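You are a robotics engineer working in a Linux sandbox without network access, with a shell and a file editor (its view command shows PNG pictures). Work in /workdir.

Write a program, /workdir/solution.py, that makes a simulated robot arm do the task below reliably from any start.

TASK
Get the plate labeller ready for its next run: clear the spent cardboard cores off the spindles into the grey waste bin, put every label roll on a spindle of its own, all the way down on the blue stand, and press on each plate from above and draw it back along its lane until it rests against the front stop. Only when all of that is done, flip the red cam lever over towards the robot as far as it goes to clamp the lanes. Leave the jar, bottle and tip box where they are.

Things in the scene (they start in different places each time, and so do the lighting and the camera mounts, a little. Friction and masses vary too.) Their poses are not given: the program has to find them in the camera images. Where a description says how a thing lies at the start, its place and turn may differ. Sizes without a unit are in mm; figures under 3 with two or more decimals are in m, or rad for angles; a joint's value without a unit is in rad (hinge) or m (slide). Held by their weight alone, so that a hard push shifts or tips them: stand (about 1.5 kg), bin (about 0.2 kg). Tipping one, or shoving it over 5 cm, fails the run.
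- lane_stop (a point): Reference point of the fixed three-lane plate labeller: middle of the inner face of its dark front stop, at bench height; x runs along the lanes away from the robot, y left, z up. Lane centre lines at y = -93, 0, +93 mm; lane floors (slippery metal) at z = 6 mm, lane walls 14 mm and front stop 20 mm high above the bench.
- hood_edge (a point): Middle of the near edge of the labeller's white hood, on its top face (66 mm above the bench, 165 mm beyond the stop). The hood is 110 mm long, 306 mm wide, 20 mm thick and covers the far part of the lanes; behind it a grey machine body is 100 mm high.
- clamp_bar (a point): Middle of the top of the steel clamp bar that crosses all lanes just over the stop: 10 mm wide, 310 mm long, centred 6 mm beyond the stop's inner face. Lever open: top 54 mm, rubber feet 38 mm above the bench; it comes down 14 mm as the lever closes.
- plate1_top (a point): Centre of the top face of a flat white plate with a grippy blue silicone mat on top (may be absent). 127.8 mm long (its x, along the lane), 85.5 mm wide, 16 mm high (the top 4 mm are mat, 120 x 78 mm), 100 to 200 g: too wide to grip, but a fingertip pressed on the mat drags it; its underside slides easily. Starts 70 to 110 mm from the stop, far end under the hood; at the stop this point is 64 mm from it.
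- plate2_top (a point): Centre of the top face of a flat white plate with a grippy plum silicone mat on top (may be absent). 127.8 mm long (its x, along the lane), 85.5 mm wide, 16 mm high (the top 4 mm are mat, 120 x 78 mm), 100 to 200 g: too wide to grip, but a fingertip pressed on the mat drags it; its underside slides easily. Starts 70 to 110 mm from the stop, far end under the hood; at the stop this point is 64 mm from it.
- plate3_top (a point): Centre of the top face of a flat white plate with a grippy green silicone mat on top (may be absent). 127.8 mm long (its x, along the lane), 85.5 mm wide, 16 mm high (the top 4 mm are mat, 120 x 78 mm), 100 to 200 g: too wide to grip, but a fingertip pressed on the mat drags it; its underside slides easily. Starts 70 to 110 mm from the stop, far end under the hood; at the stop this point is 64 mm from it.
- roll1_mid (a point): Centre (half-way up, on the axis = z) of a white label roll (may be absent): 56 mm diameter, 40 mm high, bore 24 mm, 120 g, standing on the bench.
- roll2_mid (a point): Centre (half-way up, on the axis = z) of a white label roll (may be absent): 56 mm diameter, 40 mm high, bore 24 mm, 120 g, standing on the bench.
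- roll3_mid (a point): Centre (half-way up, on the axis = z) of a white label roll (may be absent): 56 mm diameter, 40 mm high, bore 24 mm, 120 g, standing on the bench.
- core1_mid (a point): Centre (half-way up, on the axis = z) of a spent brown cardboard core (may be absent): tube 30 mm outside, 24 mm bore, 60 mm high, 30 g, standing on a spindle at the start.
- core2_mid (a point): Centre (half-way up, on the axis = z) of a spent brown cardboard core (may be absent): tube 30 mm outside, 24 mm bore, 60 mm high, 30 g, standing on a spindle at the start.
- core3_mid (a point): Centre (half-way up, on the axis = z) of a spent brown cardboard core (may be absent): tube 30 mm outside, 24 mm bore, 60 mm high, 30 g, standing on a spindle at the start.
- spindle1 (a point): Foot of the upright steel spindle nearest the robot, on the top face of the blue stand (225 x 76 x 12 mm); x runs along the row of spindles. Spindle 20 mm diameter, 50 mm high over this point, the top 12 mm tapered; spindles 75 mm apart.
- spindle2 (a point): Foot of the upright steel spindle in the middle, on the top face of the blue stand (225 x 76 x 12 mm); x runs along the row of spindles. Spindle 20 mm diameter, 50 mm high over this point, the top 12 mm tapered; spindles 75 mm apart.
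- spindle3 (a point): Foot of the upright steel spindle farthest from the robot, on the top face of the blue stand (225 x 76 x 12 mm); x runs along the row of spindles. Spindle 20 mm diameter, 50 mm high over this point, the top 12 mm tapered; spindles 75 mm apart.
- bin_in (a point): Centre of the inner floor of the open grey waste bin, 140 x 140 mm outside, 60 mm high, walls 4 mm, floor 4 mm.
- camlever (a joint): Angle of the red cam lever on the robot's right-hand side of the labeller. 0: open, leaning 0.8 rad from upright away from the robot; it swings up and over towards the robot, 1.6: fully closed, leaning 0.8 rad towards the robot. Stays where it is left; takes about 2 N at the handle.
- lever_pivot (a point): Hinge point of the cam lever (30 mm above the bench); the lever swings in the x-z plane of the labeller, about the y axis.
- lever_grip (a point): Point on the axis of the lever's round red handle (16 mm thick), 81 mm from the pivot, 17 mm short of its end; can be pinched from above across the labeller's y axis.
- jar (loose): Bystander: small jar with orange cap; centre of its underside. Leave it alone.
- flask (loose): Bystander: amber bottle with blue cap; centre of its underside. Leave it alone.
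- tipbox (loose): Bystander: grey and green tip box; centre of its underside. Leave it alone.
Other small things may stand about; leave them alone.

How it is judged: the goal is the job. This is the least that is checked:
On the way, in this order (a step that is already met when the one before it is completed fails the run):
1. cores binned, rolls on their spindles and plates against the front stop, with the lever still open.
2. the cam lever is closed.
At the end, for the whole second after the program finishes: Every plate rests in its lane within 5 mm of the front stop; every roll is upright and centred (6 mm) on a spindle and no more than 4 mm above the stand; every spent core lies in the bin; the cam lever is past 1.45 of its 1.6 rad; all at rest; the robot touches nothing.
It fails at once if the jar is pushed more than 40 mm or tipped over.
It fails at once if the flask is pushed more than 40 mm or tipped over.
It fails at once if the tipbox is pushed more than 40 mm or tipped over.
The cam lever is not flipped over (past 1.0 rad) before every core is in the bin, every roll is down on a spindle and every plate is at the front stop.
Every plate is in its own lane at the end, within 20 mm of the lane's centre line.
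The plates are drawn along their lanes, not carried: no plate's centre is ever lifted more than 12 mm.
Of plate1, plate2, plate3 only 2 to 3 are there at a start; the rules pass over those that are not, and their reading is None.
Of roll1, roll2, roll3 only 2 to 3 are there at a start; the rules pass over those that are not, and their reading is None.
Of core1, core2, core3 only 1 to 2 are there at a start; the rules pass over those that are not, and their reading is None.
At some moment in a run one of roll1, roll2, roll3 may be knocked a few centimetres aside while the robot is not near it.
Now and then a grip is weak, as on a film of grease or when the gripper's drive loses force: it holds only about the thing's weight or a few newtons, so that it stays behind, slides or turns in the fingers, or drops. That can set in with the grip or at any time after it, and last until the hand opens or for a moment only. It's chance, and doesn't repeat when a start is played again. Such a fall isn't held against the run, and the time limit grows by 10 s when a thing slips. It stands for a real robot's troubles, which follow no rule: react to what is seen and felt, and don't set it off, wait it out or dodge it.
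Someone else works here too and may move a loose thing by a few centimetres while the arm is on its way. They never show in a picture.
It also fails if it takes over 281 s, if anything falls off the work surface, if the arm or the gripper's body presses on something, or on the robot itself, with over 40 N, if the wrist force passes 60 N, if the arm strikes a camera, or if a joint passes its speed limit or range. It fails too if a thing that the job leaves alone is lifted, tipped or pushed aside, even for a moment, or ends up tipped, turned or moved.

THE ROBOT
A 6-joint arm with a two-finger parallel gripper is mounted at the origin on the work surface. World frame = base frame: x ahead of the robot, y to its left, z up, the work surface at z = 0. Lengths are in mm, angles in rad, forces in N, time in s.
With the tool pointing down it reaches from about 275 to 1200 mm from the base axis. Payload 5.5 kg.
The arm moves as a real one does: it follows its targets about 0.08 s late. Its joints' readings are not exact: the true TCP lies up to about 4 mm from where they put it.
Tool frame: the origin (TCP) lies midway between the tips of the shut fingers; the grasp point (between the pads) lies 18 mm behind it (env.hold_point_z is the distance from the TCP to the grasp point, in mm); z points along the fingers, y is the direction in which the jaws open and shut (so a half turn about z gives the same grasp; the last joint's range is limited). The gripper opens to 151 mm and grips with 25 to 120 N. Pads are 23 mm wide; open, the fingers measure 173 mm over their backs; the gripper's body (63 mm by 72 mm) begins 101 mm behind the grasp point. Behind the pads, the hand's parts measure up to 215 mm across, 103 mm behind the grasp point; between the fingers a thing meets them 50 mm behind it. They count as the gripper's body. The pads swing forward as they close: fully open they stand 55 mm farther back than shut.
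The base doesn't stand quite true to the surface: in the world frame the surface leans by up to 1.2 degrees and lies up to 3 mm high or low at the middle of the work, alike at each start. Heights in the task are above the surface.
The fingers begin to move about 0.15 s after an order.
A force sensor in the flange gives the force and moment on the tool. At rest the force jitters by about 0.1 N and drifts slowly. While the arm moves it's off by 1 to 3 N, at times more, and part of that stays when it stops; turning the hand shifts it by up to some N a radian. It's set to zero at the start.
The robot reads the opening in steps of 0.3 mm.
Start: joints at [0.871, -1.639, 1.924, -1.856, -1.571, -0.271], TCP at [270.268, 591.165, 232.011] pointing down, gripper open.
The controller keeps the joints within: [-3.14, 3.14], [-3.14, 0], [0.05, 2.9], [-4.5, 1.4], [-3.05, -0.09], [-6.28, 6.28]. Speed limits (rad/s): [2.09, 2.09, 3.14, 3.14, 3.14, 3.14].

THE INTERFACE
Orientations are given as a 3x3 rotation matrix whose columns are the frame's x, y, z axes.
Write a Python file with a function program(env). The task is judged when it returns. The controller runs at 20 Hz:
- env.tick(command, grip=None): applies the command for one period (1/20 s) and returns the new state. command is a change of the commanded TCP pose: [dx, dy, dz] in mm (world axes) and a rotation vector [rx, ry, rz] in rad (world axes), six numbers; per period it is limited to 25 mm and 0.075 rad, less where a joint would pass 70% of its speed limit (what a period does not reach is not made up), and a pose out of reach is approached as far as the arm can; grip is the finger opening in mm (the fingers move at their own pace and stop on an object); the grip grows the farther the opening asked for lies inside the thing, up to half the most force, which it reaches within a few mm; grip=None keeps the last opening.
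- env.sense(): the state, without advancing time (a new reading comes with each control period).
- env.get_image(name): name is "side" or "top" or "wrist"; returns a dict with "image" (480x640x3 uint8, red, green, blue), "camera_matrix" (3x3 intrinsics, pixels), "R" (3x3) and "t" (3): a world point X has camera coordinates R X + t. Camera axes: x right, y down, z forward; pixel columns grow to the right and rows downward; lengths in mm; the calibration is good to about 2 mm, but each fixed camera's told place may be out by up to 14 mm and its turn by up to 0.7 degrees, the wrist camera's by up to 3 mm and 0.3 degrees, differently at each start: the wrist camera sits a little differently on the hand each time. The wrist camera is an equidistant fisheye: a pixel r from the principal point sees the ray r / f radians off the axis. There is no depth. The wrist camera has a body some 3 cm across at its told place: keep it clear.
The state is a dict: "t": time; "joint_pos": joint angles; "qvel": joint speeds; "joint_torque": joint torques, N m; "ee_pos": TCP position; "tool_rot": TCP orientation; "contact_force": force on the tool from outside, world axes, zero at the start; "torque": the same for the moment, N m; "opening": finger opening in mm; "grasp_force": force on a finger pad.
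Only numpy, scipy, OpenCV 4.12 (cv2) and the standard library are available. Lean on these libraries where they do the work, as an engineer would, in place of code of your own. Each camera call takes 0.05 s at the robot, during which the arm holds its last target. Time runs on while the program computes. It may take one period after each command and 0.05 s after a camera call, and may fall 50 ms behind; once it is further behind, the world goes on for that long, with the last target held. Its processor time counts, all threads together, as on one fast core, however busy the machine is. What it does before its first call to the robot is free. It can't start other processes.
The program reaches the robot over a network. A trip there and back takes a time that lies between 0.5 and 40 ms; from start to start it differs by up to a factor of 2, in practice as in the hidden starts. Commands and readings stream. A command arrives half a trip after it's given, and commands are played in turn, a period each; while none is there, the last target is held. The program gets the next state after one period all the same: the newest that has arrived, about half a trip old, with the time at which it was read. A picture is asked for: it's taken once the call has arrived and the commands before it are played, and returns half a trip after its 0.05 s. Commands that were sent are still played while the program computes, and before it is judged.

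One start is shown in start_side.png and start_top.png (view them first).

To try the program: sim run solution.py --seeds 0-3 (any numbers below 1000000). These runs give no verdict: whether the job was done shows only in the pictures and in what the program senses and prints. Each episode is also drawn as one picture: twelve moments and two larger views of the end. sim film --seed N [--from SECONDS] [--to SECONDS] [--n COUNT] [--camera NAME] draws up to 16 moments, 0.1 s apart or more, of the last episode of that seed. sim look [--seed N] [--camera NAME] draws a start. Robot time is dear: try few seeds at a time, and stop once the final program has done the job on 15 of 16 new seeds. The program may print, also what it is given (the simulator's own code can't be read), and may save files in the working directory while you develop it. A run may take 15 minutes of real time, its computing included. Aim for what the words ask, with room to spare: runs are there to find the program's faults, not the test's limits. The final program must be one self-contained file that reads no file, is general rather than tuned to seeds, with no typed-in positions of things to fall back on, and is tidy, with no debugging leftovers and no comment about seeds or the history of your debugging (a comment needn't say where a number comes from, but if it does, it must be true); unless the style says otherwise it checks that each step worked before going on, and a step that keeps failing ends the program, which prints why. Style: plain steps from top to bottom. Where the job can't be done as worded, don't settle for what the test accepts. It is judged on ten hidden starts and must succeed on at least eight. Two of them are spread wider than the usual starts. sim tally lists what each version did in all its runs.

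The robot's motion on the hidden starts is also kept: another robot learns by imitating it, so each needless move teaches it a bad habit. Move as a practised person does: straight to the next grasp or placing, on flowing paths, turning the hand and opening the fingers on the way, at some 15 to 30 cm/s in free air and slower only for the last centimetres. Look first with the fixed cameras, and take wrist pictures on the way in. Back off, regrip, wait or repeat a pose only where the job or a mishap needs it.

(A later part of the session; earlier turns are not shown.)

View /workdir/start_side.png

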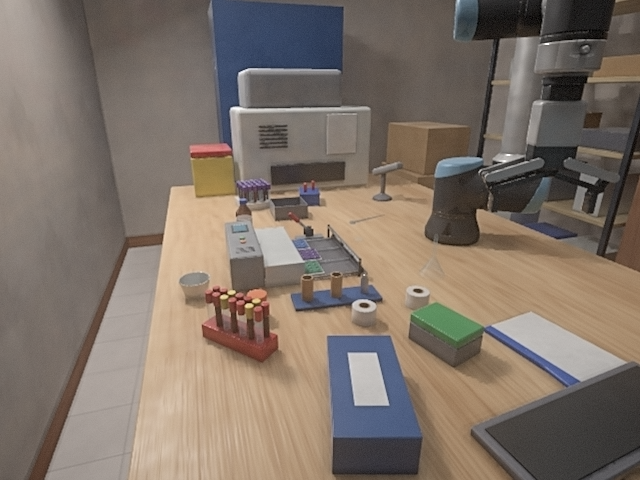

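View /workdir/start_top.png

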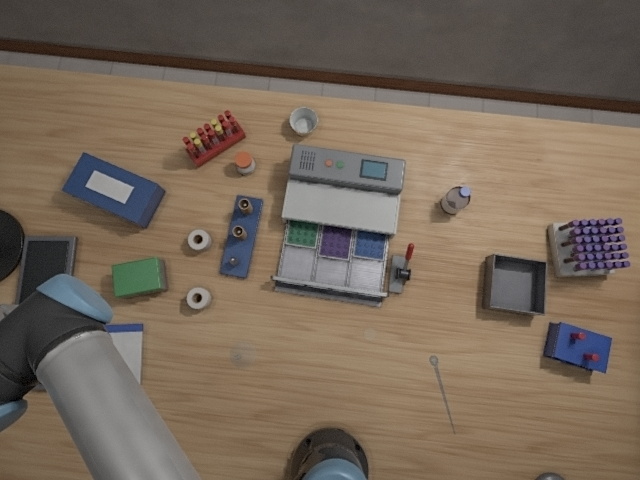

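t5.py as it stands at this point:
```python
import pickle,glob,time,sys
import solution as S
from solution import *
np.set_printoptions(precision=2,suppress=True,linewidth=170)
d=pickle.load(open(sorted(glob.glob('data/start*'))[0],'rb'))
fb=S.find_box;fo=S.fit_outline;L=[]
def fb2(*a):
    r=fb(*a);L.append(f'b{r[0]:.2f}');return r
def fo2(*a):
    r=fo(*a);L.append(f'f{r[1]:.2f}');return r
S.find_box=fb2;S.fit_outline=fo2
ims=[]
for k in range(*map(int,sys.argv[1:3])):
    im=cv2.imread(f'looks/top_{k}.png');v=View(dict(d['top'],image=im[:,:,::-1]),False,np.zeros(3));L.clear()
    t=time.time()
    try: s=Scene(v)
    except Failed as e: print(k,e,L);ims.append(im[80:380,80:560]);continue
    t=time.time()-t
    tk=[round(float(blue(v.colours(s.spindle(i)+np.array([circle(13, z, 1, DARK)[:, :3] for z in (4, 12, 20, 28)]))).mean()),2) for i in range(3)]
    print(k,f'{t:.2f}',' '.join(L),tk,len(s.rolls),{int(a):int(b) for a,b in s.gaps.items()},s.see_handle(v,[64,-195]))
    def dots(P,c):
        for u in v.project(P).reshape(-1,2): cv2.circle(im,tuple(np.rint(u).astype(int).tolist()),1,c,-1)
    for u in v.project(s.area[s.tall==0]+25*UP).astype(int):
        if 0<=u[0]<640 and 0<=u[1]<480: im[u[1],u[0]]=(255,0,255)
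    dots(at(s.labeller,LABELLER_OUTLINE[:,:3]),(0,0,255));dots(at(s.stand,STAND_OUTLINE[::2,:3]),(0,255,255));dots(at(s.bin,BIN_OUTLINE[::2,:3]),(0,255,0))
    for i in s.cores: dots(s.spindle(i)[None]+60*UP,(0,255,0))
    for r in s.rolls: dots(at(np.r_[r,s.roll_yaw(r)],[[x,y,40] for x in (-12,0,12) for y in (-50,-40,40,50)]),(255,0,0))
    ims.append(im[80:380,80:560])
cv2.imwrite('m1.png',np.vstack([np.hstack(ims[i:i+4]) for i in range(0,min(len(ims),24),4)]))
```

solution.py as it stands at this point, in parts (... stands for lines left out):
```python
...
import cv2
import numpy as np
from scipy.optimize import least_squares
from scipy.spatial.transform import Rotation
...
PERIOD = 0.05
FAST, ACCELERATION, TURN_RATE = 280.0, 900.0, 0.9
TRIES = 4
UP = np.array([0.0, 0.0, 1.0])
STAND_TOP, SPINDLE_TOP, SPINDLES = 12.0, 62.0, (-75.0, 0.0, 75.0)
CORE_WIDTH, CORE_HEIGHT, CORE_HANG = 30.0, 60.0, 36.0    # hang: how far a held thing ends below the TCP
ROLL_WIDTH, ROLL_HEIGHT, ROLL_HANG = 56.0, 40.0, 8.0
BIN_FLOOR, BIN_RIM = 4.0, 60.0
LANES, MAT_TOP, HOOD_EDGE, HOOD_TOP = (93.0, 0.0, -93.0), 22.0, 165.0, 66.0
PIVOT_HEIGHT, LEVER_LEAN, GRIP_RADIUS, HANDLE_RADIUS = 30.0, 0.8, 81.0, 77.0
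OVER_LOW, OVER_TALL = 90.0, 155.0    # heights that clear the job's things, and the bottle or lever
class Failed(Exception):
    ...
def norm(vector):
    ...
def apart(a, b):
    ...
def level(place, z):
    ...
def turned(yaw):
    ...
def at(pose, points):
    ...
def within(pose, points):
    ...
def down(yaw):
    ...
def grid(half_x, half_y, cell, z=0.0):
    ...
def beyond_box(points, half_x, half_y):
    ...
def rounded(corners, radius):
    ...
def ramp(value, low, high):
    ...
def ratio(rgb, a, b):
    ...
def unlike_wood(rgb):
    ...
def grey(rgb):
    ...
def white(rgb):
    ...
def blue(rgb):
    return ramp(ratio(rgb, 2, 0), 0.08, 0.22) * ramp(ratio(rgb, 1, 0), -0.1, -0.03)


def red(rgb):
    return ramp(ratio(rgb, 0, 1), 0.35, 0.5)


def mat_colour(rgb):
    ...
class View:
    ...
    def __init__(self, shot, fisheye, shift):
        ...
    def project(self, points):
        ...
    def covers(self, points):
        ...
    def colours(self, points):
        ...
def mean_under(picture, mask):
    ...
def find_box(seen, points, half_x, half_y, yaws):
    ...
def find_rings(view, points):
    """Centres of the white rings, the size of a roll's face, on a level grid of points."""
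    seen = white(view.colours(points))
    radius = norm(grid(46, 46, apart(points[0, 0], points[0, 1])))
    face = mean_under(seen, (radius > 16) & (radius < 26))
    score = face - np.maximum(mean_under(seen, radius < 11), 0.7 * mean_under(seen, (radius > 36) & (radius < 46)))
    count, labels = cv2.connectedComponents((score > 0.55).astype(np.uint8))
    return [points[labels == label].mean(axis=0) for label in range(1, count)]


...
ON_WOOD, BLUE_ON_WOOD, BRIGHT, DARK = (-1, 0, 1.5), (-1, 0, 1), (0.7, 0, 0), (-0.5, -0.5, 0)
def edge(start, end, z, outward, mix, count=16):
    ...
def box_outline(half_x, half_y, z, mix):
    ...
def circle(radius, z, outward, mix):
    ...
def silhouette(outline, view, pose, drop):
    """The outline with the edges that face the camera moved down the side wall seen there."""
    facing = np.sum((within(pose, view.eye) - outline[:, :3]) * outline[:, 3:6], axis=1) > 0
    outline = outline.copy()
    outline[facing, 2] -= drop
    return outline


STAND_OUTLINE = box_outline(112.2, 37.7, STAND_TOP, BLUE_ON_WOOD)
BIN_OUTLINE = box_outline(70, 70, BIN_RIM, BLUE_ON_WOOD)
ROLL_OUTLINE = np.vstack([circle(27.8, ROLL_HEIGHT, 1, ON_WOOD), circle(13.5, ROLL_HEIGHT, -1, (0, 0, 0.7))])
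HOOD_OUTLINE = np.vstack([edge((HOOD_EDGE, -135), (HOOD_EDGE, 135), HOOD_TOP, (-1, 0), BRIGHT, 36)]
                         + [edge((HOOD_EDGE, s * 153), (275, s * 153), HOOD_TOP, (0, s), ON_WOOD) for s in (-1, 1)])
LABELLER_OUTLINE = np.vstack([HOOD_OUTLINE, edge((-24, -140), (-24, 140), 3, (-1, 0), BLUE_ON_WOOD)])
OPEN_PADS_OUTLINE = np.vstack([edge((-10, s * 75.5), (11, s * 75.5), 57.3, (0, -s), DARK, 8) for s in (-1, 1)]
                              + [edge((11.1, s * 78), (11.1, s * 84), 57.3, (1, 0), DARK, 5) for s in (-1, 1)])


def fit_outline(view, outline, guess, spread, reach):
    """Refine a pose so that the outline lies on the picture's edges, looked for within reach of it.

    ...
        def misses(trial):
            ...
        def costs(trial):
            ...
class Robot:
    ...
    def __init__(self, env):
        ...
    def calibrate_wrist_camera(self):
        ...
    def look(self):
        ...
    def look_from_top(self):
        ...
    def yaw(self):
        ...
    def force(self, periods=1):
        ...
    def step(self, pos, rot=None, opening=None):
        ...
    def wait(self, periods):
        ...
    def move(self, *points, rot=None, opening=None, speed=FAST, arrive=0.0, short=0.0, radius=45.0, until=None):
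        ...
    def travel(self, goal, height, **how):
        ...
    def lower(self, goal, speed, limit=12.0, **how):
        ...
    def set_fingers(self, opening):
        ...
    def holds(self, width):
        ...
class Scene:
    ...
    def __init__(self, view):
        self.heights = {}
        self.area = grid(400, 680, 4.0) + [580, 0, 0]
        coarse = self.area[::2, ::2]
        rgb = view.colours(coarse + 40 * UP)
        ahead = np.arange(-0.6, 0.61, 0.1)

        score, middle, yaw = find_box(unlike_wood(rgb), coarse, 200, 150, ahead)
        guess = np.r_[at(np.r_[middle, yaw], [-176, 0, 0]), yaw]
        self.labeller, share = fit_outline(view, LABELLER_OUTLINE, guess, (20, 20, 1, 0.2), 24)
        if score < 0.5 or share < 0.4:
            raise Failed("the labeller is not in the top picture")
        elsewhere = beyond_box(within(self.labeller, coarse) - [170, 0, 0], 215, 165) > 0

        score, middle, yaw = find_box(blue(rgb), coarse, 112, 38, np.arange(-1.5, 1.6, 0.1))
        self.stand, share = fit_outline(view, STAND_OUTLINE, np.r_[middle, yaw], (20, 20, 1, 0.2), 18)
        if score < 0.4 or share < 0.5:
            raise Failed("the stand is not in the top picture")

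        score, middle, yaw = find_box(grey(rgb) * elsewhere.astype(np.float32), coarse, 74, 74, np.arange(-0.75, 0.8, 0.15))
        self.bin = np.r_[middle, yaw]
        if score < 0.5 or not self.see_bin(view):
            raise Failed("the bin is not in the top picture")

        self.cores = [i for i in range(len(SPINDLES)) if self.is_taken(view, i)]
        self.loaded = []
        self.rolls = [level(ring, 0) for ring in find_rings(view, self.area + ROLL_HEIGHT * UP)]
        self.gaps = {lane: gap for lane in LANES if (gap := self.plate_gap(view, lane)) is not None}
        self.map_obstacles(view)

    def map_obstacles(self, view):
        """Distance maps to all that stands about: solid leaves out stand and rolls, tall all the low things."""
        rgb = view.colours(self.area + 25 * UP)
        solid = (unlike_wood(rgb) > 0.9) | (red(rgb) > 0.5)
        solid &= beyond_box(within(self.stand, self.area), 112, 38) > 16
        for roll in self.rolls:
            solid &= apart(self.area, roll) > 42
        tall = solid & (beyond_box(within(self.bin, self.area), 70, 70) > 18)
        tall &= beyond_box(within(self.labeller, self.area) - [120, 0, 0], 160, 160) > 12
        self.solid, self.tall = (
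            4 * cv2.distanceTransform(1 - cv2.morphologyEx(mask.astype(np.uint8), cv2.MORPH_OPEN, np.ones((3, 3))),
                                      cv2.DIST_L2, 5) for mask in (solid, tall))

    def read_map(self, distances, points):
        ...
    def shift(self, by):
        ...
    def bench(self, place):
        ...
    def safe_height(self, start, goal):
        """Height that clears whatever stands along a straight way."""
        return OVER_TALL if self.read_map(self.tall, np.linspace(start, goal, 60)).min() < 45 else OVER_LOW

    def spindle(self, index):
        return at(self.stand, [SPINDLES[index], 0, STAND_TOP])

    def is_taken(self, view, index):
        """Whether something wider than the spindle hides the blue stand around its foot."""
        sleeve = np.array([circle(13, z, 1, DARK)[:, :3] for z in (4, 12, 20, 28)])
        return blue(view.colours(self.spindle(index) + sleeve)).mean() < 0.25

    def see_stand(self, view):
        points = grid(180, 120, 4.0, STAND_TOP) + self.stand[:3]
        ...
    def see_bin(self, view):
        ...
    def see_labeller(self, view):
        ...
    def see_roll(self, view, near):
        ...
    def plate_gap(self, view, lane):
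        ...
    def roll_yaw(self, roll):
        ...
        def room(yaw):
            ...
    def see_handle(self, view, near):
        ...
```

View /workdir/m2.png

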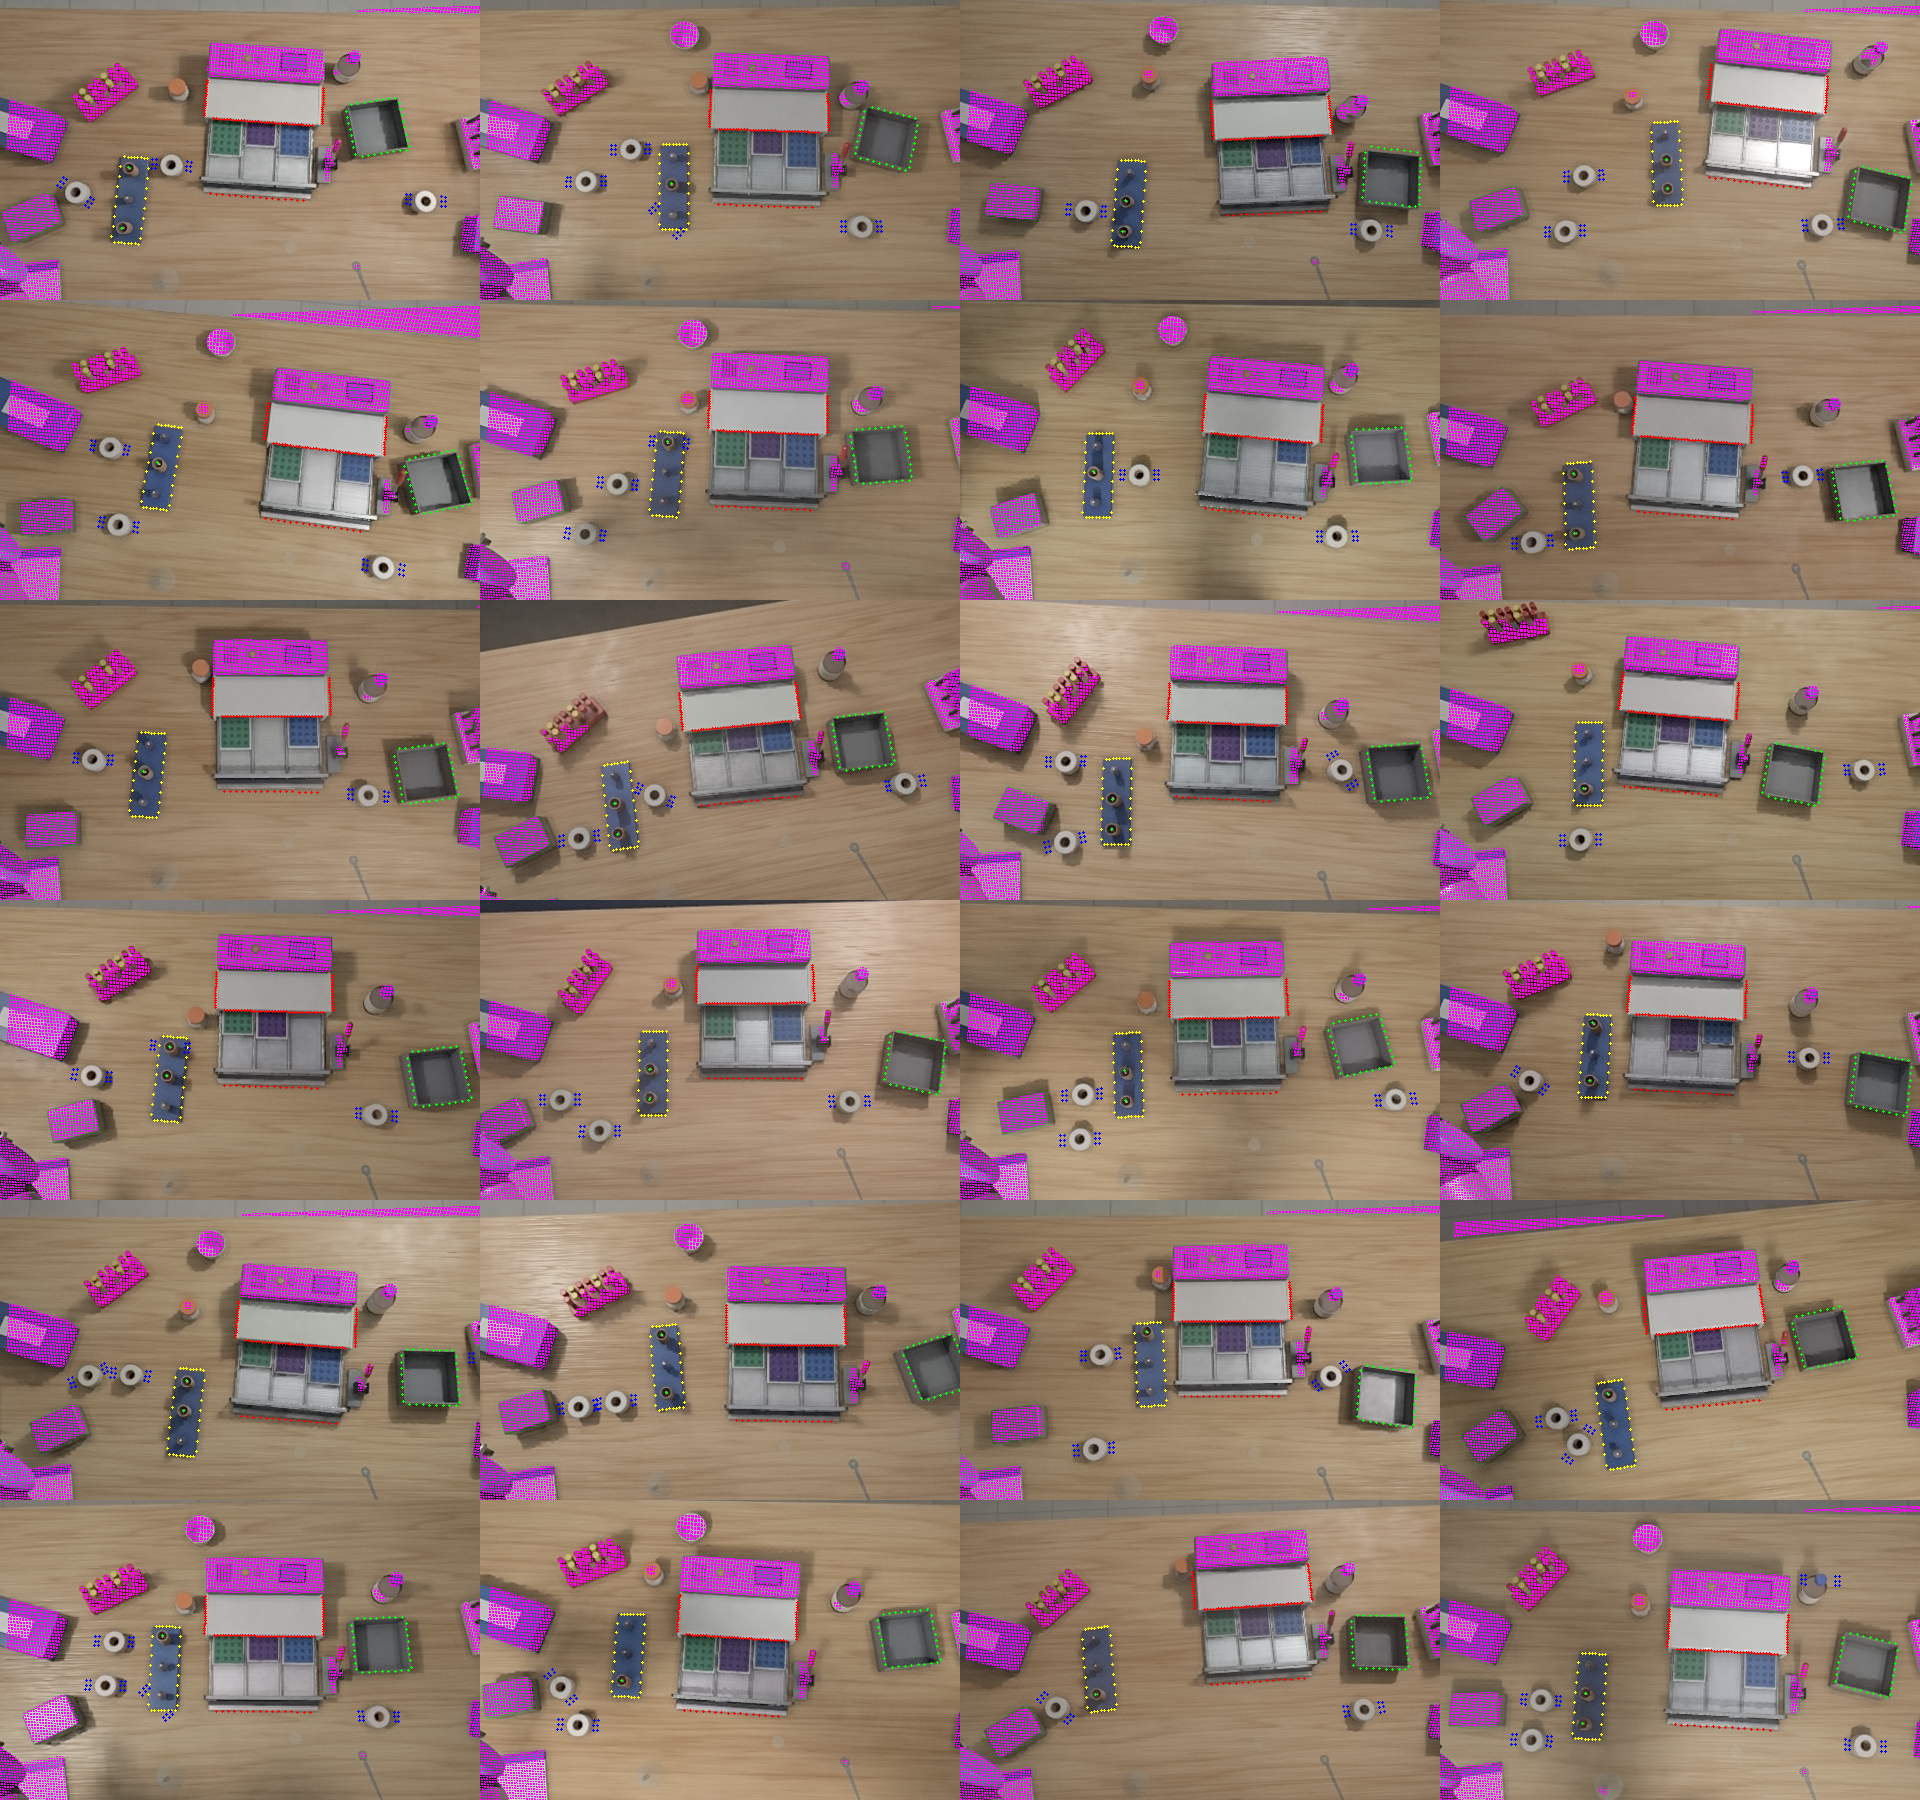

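```bash
cd /workdir; python3 - <<'E'
s=open('solution.py').read()
def rep(a,b):
    global s
    assert s.count(a)==1,a
    s=s.replace(a,b)
rep('''    return ramp(ratio(rgb, 2, 0), 0.08, 0.22) * ramp(ratio(rgb, 1, 0), -0.1, -0.03)''','''    return ramp(ratio(rgb, 2, 0), 0.06, 0.18) * ramp(ratio(rgb, 1, 0), -0.2, -0.1)''')
rep('ramp(ratio(rgb, 0, 1), 0.35, 0.5)','ramp(ratio(rgb, 0, 1), 0.28, 0.42)')
rep('''    seen = white(view.colours(points))
    radius = norm(grid(46, 46, apart(points[0, 0], points[0, 1])))
    face = mean_under(seen, (radius > 16) & (radius < 26))
    score = face - np.maximum(mean_under(seen, radius < 11), 0.7 * mean_under(seen, (radius > 36) & (radius < 46)))
    count, labels = cv2.connectedComponents((score > 0.55).astype(np.uint8))
''','''    rgb = view.colours(points)
    radius = norm(grid(46, 46, apart(points[0, 0], points[0, 1])))
    bore, face, around = radius < 11, (radius > 16) & (radius < 26), (radius > 36) & (radius < 46)
    seen, light = white(rgb), rgb[..., 2].copy()
    score = mean_under(seen, face) - np.maximum(mean_under(seen, bore), 0.6 * mean_under(seen, around))
    hollow = mean_under(light, bore) < 0.62 * mean_under(light, face)
    count, labels = cv2.connectedComponents(((score > 0.55) & hollow).astype(np.uint8))
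''')
rep('''LABELLER_OUTLINE = np.vstack([HOOD_OUTLINE, edge((-24, -140), (-24, 140), 3, (-1, 0), BLUE_ON_WOOD)])
''','')
rep('''fit_outline(view, LABELLER_OUTLINE, guess, (20, 20, 1, 0.2), 24)''','''fit_outline(view, silhouette(HOOD_OUTLINE, view, guess, 20), guess, (20, 20, 1, 0.2), 24)''')
rep('if self.is_taken(view, i)]','if self.has_core(view, i)]')
rep('''    def is_taken(self, view, index):
        """Whether something wider than the spindle hides the blue stand around its foot."""''','''    def has_core(self, view, index):
        """Whether something brown and wider than the spindle hides the blue stand around its foot."""''')
rep("return blue(view.colours(self.spindle(index) + sleeve)).mean() < 0.25","return unlike_wood(view.colours(self.spindle(index) + sleeve)).mean() < 0.5")
rep('''        tall &= beyond_box(within(self.labeller, self.area) - [120, 0, 0], 160, 160) > 12
''','''        tall &= beyond_box(within(self.labeller, self.area) - [120, 0, 0], 160, 160) > 12
        tall |= apart(self.area, at(self.labeller, self.handle)) < 25
''')
rep('''        self.map_obstacles(view)
''','''        self.handle = self.see_handle(view, [90, -195])
        if self.handle is None:
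            raise Failed("the lever is not in the top picture")
        self.map_obstacles(view)
''')
s+='''

# ---------------------------------------------------------------- the steps

def setback(opening):
    """How far behind the TCP the fingertips stand at an opening, swinging on their 80 mm links."""
    return 80 - np.sqrt(80 ** 2 - (opening / 2) ** 2)


def grip(robot, width):
    """Close firmly on a thing of a known width; returns whether it is there."""
    robot.set_fingers(width - 12)
    return robot.holds(width)


def fetch_core(robot, scene, index):
    """Come down round a core on its spindle and grip it."""
    opening = CORE_WIDTH + 24
    hover = scene.spindle(index) + (CORE_HEIGHT + 45) * UP
    height = scene.safe_height(robot.pos, hover) + 30
    if not scene.heights:
        robot.travel(hover, 180, rot=down(scene.stand[3]), opening=opening, short=110, arrive=150)
        told = scene.stand
        if not scene.see_stand(robot.look()):
            raise Failed("the stand is not where the top picture showed it")
        robot.top_shift = scene.stand[:3] - told[:3]
        scene.shift(robot.top_shift)
        robot.move(scene.spindle(index) + (CORE_HEIGHT + 45) * UP, rot=down(scene.stand[3]), arrive=110)
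    else:
        robot.travel(hover, height, rot=down(scene.stand[3]), opening=opening, arrive=110)
    scene.see_stand(robot.look())
    foot = scene.spindle(index)
    robot.move(foot + (CORE_HEIGHT + 12) * UP, rot=down(scene.stand[3]), speed=150, arrive=110)
    return robot.lower(foot + CORE_HANG * UP, 110) and grip(robot, CORE_WIDTH)


def bin_core(robot, scene, side):
    """Carry the gripped core over, stand it on one side of the bin's floor and let go."""
    def dropped():
        return not robot.holds(CORE_WIDTH)

    def place():
        return scene.bin[:3] + turned(robot.yaw()) @ [26 * side, 0, BIN_FLOOR + CORE_HANG]

    height = max(scene.safe_height(robot.pos, scene.bin[:3]), 120) + CORE_HANG
    if not robot.travel(place() + (BIN_RIM + 40) * UP, height, arrive=110, until=dropped):
        return False
    if not scene.see_bin(robot.look()):
        raise Failed("the bin is not where it was seen")
    robot.move(place() + (BIN_RIM + 5) * UP, speed=200, arrive=150)
    robot.lower(place() + 2 * UP, 150, 8)
    held = not dropped()
    robot.set_fingers(CORE_WIDTH + 14)
    return held


def clear_cores(robot, scene):
    for number, index in enumerate(list(scene.cores)):
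        if not (fetch_core(robot, scene, index) and bin_core(robot, scene, 1 - 2 * number)):
            raise Failed("core")
        scene.cores.remove(index)


def fetch_roll(robot, scene, roll):
    """Come down round a roll, wherever it now stands, and grip it."""
    opening = ROLL_WIDTH + 22
    hover = scene.bench(roll) + (ROLL_HEIGHT + 55) * UP
    height = max(scene.safe_height(robot.pos, hover), 125)
    robot.travel(hover, height, rot=down(scene.roll_yaw(roll)), opening=opening, arrive=110)
    foot = scene.see_roll(robot.look(), roll)
    if foot is None:
        return False
    roll[:] = foot
    robot.move(foot + (ROLL_HEIGHT + 5) * UP, speed=160, arrive=110)
    return robot.lower(foot + ROLL_HANG * UP, 110) and grip(robot, ROLL_WIDTH)


def mount_roll(robot, scene, index):
    """Carry the gripped roll to a spindle, lower it to the stand and let go."""
    def dropped():
        return not robot.holds(ROLL_WIDTH)

    above = scene.spindle(index) + 104 * UP
    height = max(scene.safe_height(robot.pos, above) + ROLL_HANG, above[2])
    if not robot.move(level(robot.pos, height), level(above, height), above, rot=down(scene.stand[3]),
                      short=60 + height - above[2], arrive=130, until=dropped):
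        return False
    view = robot.look()
    guess = np.r_[view.tcp - ROLL_HANG * UP, robot.yaw()]
    held, share = fit_outline(view, ROLL_OUTLINE, guess, (3, 3, 2, 1e-4), 7)
    print("held", held[:3] - guess[:3], share)
    if not scene.see_stand(view):
        raise Failed("the stand is not where it was seen")
    seat = scene.spindle(index) - level(held[:3] - view.tcp, -ROLL_HANG)
    tip = SPINDLE_TOP - STAND_TOP
    robot.move(level(seat, robot.pos[2]), seat + (tip + 3) * UP, rot=down(scene.stand[3]), radius=30, arrive=70)
    robot.lower(seat + 8 * UP, 80, arrive=30)
    robot.lower(seat - 5 * UP, 25, 4)
    print("seat", robot.state["ee_pos"] - seat)
    robot.set_fingers(ROLL_WIDTH + 14)
    return True


def load_rolls(robot, scene):
    while scene.rolls:
        roll = min(scene.rolls, key=lambda roll: apart(roll, robot.pos))
        index = min(set(range(3)) - set(scene.loaded), key=lambda i: apart(scene.spindle(i), roll))
        if not (fetch_roll(robot, scene, roll) and mount_roll(robot, scene, index)):
            raise Failed("roll")
        scene.rolls = [other for other in scene.rolls if other is not roll]
        scene.loaded.append(index)


def press_point(scene, lane):
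    """Where to press on a plate so that the fingertip stays clear of the hood and, later, of the clamp bar."""
    gap = scene.gaps[lane]
    return at(scene.labeller, [gap + min((HOOD_EDGE + 8 - gap) / 2, 42), lane, MAT_TOP])


def draw_plate(robot, scene, lane):
    """Press the shut fingers on a plate's mat and draw it to the front stop."""
    spot = press_point(scene, lane)
    robot.move(spot + 25 * UP, spot + 6 * UP, rot=down(scene.labeller[3]), speed=200, radius=15, arrive=20)
    rest = robot.force(3)
    robot.lower(spot - 8 * UP, 15, 3)
    print("touch", robot.state["ee_pos"] - spot)
    for _ in range(20):
        robot.step(robot.pos + 0.02 * (robot.force()[2] - rest[2] - 9) * UP)
    back = turned(scene.labeller[3]) @ [-1, 0, 0]
    left, speed = scene.gaps[lane] + 3, 0
    while left > 0:
        speed = min(speed + 20, 100, 20 + 4 * left)
        left -= speed * PERIOD
        robot.step(robot.pos + back * speed * PERIOD + 0.02 * (robot.force()[2] - rest[2] - 9) * UP)
    robot.wait(3)
    robot.move(robot.pos + 25 * UP, arrive=100)


def draw_plates(robot, scene):
    lanes = list(scene.gaps)
    robot.travel(press_point(scene, lanes[0]) + 90 * UP, 135, rot=down(scene.labeller[3]), opening=0, arrive=110)
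    view = robot.look()
    if not scene.see_labeller(view):
        raise Failed("the labeller is not where it was seen")
    print(scene.gaps)
    scene.gaps = {lane: scene.plate_gap(view, lane) for lane in lanes}
    print(scene.gaps, scene.heights)
    for lane in lanes:
        draw_plate(robot, scene, lane)
        view = robot.look()
        print({lane: scene.plate_gap(view, lane) for lane in lanes})


def close_lever(robot, scene):
    def spoke(angle):
        return turned(scene.labeller[3]) @ [np.sin(LEVER_LEAN - angle), 0, np.cos(LEVER_LEAN - angle)]

    hover = at(scene.labeller, scene.handle) + 60 * UP
    robot.move(level(robot.pos, hover[2] + 10), level(hover, hover[2] + 10), hover, opening=40, arrive=50)
    handle = scene.see_handle(robot.look(), scene.handle)
    print("handle", scene.handle, handle)
    pivot = at(scene.labeller, handle) - HANDLE_RADIUS * spoke(0)
    centre = pivot - 12 * UP
    grasp = centre + GRIP_RADIUS * spoke(0)
    robot.move(grasp + 45 * UP, grasp, speed=130)
    rest = robot.force(3)
    robot.set_fingers(14)
    angle, radius = 0, GRIP_RADIUS
    while angle < 1.7:
        angle += min(0.05, 0.01 + 0.3 * angle, max(0.012, 0.2 * (1.58 - angle)))
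        push = robot.force() - rest
        radius += 0.02 * push @ spoke(angle)
        if angle > 1.4 and push @ spoke(angle - np.pi / 2) > 15:
            break
        robot.step(centre + radius * spoke(angle))
    print("angle", angle, radius)
    robot.set_fingers(36)
    robot.move(robot.pos + 80 * UP)
    print(within(scene.labeller, pivot), scene.see_handle(robot.look(), handle - [100, 0, 0]))


def program(env):
    robot = Robot(env)
    try:
        robot.calibrate_wrist_camera()
        scene = Scene(robot.look_from_top())
        clear_cores(robot, scene)
        load_rolls(robot, scene)
        draw_plates(robot, scene)
        close_lever(robot, scene)
    except Failed as why:
        print("Stopped:", why)
'''
open('solution.py','w').write(s)
E
cat > harness.txt <<'E'


# ---- development harness
import pickle as _pk, time as _tm, traceback as _tb, sys as _sys
_program = program
np.set_printoptions(precision=1, suppress=True, linewidth=160)
class _Env:
    def __init__(s, env):
        s.env, s.log, s.shots, s.hold_point_z = env, [], [], env.hold_point_z
    def who(s):
        f = _sys._getframe(2); n = []
        while f and f.f_code.co_name != 'program':
            n.append(f.f_code.co_name); f = f.f_back
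        return '/'.join(n[::-1])
    def sense(s): return s.env.sense()
    def tick(s, c, g=None):
        w = s.who()
        c, g = FAULT(s, w, c, g)
        st = s.env.tick(c, g); s.log.append((w, np.array(c), g, st)); return st
    def get_image(s, n):
        r = s.env.get_image(n); s.shots.append((s.who(), n, r, s.env.sense())); return r
def FAULT(s, w, c, g): return c, g
def program(env):
    e = _Env(env)
    try: _program(e)
    except Exception: print(_tb.format_exc())
    name = f'/workdir/data/run_{_tm.time_ns()}.pkl'; print(name)
    _pk.dump((e.log, e.shots), open(name, 'wb'))
E
cat > dev.sh <<'E'
#!/bin/bash
cd /workdir; cat solution.py harness.txt $2 > dev.py; sim run dev.py --seeds $1
E
chmod +x dev.sh; sed -i 's/LABELLER_OUTLINE/HOOD_OUTLINE/; s/float(blue(v/float(unlike_wood(v/' t5.py; python3 t5.py 0 40 | cut -c1-140
```

```text
0 0.44 b0.65 f0.97 b0.86 f1.00 b0.90 b0.88 f0.75 f0.75 [1.0, 0.61, 1.0] 2 {93: 104, -93: 102} [ 118.87 -190.63   83.65]
1 0.44 b0.81 f0.76 b0.73 f0.75 b0.84 b0.86 f0.77 f0.77 [0.66, 1.0, 0.44] 3 {93: 85, 0: 94} [ 119.88 -182.53   83.65]
2 0.44 b0.81 f0.76 b0.80 f0.75 b0.84 b0.86 f0.48 f0.64 [0.9, 1.0, 1.0] 3 {93: 87, 0: 82, -93: 95} [ 108.96 -187.9    83.65]
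3 0.44 b0.74 f0.63 b0.76 f0.95 b0.89 b0.90 f0.69 f0.69 [0.75, 0.72, 1.0] 3 {93: 89, 0: 101, -93: 75} [ 116.08 -185.62   83.65]
4 0.44 b0.84 f0.76 b0.72 f0.81 b0.85 b0.90 f0.50 f0.56 [0.62, 1.0, 0.49] 3 {93: 90, 0: 106, -93: 96} [ 111.41 -182.76   83.65]
5 0.43 b0.76 f0.76 b0.89 f1.00 b0.90 b0.90 f0.75 f0.75 [0.62, 1.0, 1.0] 3 {93: 88, 0: 72, -93: 72} [ 107.77 -191.88   83.65]
6 0.42 b0.71 f1.00 b0.62 f1.00 b0.87 b0.93 f0.56 f0.55 [0.42, 0.38, 1.0] 2 {93: 71, 0: 98} [ 118.34 -188.83   83.65]
7 0.43 b0.71 f0.60 b0.75 f1.00 b0.87 b0.89 f0.73 f0.73 [1.0, 0.61, 0.57] 3 {93: 79, 0: 100, -93: 81} [ 117.34 -190.77   83.65]
8 0.43 b0.72 f0.76 b0.74 f1.00 b0.89 b0.92 f0.53 f0.53 [0.62, 1.0, 0.57] 3 {93: 78, 0: 75, -93: 106} [ 120.04 -187.53   83.65]
9 0.42 b0.80 f0.76 b0.73 f0.80 b0.89 b0.91 f0.91 f0.91 [0.66, 1.0, 0.5] 2 {93: 72, 0: 73, -93: 99} [ 110.94 -184.18   83.65]
10 0.43 b0.80 f0.76 b0.70 f0.97 b0.84 b0.90 f0.56 f0.58 [1.0, 0.71, 0.65] 3 {93: 95, 0: 89, -93: 93} [ 108.61 -185.29   83.65]
11 0.43 b0.81 f0.68 b0.71 f0.75 b0.86 b0.91 f0.61 f0.61 [0.72, 0.67, 1.0] 3 {0: 109, -93: 78} [ 114.67 -191.08   83.65]
12 0.43 b0.74 f0.76 b0.72 f0.98 b0.89 b0.89 f0.52 f0.58 [0.59, 1.0, 0.45] 3 {93: 74, 0: 106, -93: 84} [ 109.77 -190.78   83.65]
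13 0.43 b0.74 f0.76 b0.79 f0.81 b0.87 b0.90 f0.58 f0.69 [1.0, 0.68, 1.0] 3 {93: 73, 0: 106, -93: 74} [ 113.42 -191.01   83.65]
14 0.43 b0.69 f0.74 b0.80 f1.00 b0.88 b0.90 f0.59 f0.59 [0.72, 0.73, 1.0] 2 {93: 95, 0: 88, -93: 95} [ 118.07 -188.69   83.65]
15 0.43 b0.71 f0.72 b0.63 f0.78 b0.84 b0.86 f0.59 f0.64 [0.69, 0.45, 1.0] 3 {93: 90, 0: 86, -93: 90} [ 107.03 -193.46   83.65]
16 0.43 b0.79 f0.69 b0.80 f0.75 b0.89 b0.90 f0.70 f0.70 [1.0, 0.59, 1.0] 3 {93: 77, -93: 94} [ 112.71 -193.29   83.65]
17 0.43 b0.67 f1.00 b0.74 f1.00 b0.88 b0.89 f0.62 f0.62 [1.0, 1.0, 0.57] 2 {93: 74, 0: 100, -93: 78} [ 110.85 -190.04   83.65]
18 0.43 b0.74 f0.72 b0.80 f0.77 b0.93 b0.90 f0.75 f0.73 [1.0, 0.57, 1.0] 2 {93: 107, -93: 110} [ 116.53 -184.34   83.65]
19 0.44 b0.80 f0.71 b0.68 f0.86 b0.84 b0.88 f0.62 f0.61 [0.61, 1.0, 0.49] 2 {93: 86, -93: 82} [ 113.69 -185.14   83.65]
20 0.43 b0.76 f0.75 b0.79 f1.00 b0.78 b0.82 f0.58 f0.58 [1.0, 0.62, 1.0] 2 {93: 83, -93: 89} [ 117.43 -185.63   83.65]
21 0.47 b0.74 f0.93 b0.71 f1.00 b0.87 b0.88 f0.73 f0.73 [0.58, 0.63, 1.0] 3 {93: 104, 0: 104, -93: 92} [ 106.63 -193.1    83.65]
22 0.51 b0.66 f0.75 b0.78 f1.00 b0.87 b0.86 f0.92 f0.92 [0.54, 0.51, 1.0] 3 {93: 85, 0: 69, -93: 85} [ 108.45 -193.98   83.65]
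23 0.47 b0.76 f0.60 b0.84 f1.00 b0.86 b0.89 f0.48 f0.52 [0.69, 1.0, 1.0] 2 {93: 74, 0: 99, -93: 95} [ 108.49 -184.97   83.65]
24 0.47 b0.75 f0.71 b0.68 f1.00 b0.85 b0.82 f0.91 f0.94 [1.0, 0.59, 0.4] 3 {93: 108, 0: 100} [ 111.95 -192.45   83.65]
25 0.47 b0.77 f0.60 b0.61 f0.75 b0.75 b0.78 f0.59 f0.59 [0.62, 0.6, 1.0] 3 {93: 80, -93: 65} [ 114.07 -180.99   83.65]
26 0.47 b0.79 f0.76 b0.77 f0.78 b0.87 b0.88 f0.59 f0.61 [0.71, 0.64, 1.0] 3 {93: 110, 0: 94, -93: 104} [ 112.3  -182.98   83.65]
27 0.46 b0.76 f0.59 b0.71 f0.97 b0.84 b0.86 f0.45 f0.50 [0.59, 1.0, 0.44] 2 {0: 75, -93: 102} [ 103.94 -186.08   83.65]
28 0.47 b0.77 f0.59 b0.69 f0.75 b0.88 b0.89 f0.55 f0.56 [1.0, 0.54, 0.48] 3 {93: 104, 0: 92, -93: 72} [ 105.77 -184.45   83.65]
29 0.46 b0.69 f0.99 b0.76 f1.00 b0.78 b0.77 f0.94 f0.94 [0.71, 1.0, 0.7] 2 {93: 109, 0: 71, -93: 74} [ 105.1  -193.51   83.65]
30 0.47 b0.76 f0.99 b0.83 f0.98 b0.88 b0.90 f0.50 f0.50 [1.0, 1.0, 0.56] 3 {93: 104, 0: 85, -93: 101} [ 119.61 -190.44   83.65]
31 0.48 b0.82 f0.76 b0.79 f0.75 b0.84 b0.88 f0.56 f0.62 [1.0, 1.0, 0.66] 3 {93: 100, 0: 110} [ 112.99 -184.62   83.65]
32 0.52 b0.69 f1.00 b0.80 f1.00 b0.93 b0.92 f0.72 f0.70 [1.0, 1.0, 0.58] 3 {93: 95, 0: 103, -93: 97} [ 112.84 -191.18   83.65]
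33 0.46 b0.65 f1.00 b0.78 f1.00 b0.87 b0.83 f0.89 f0.86 [0.47, 1.0, 1.0] 2 {93: 75, 0: 78, -93: 93} [ 117.26 -191.6    83.65]
34 0.54 b0.78 f0.71 b0.60 f0.75 b0.69 b0.73 f0.50 f0.50 [0.32, 1.0, 1.0] 2 {93: 98, 0: 88, -93: 86} [ 110.5  -181.39   83.65]
35 0.58 b0.63 f1.00 b0.62 f1.00 b0.90 b0.90 f0.95 f0.97 [0.48, 0.38, 1.0] 3 {93: 88, -93: 78} [ 119.2  -190.68   83.65]
36 0.58 b0.68 f0.78 b0.79 f1.00 b0.86 b0.89 f0.58 f0.56 [1.0, 0.54, 0.58] 2 {93: 91, 0: 73, -93: 91} [ 104.42 -192.77   83.65]
37 0.58 b0.76 f0.93 b0.84 f1.00 b0.89 b0.86 f0.86 f0.86 [0.5, 1.0, 1.0] 2 {93: 80, 0: 77, -93: 82} [ 110.52 -191.48   83.65]
38 0.58 b0.75 f0.63 b0.77 f0.98 b0.84 b0.88 f0.52 f0.52 [1.0, 0.64, 0.6] 2 {93: 95, 0: 83} [ 106.9  -186.34   83.65]
39 0.58 b0.75 f0.59 b0.69 f0.86 b0.85 b0.91 f0.52 f0.50 [1.0, 0.51, 0.42] 3 {93: 80, 0: 107, -93: 92} [ 112.61 -181.65   83.65]
```

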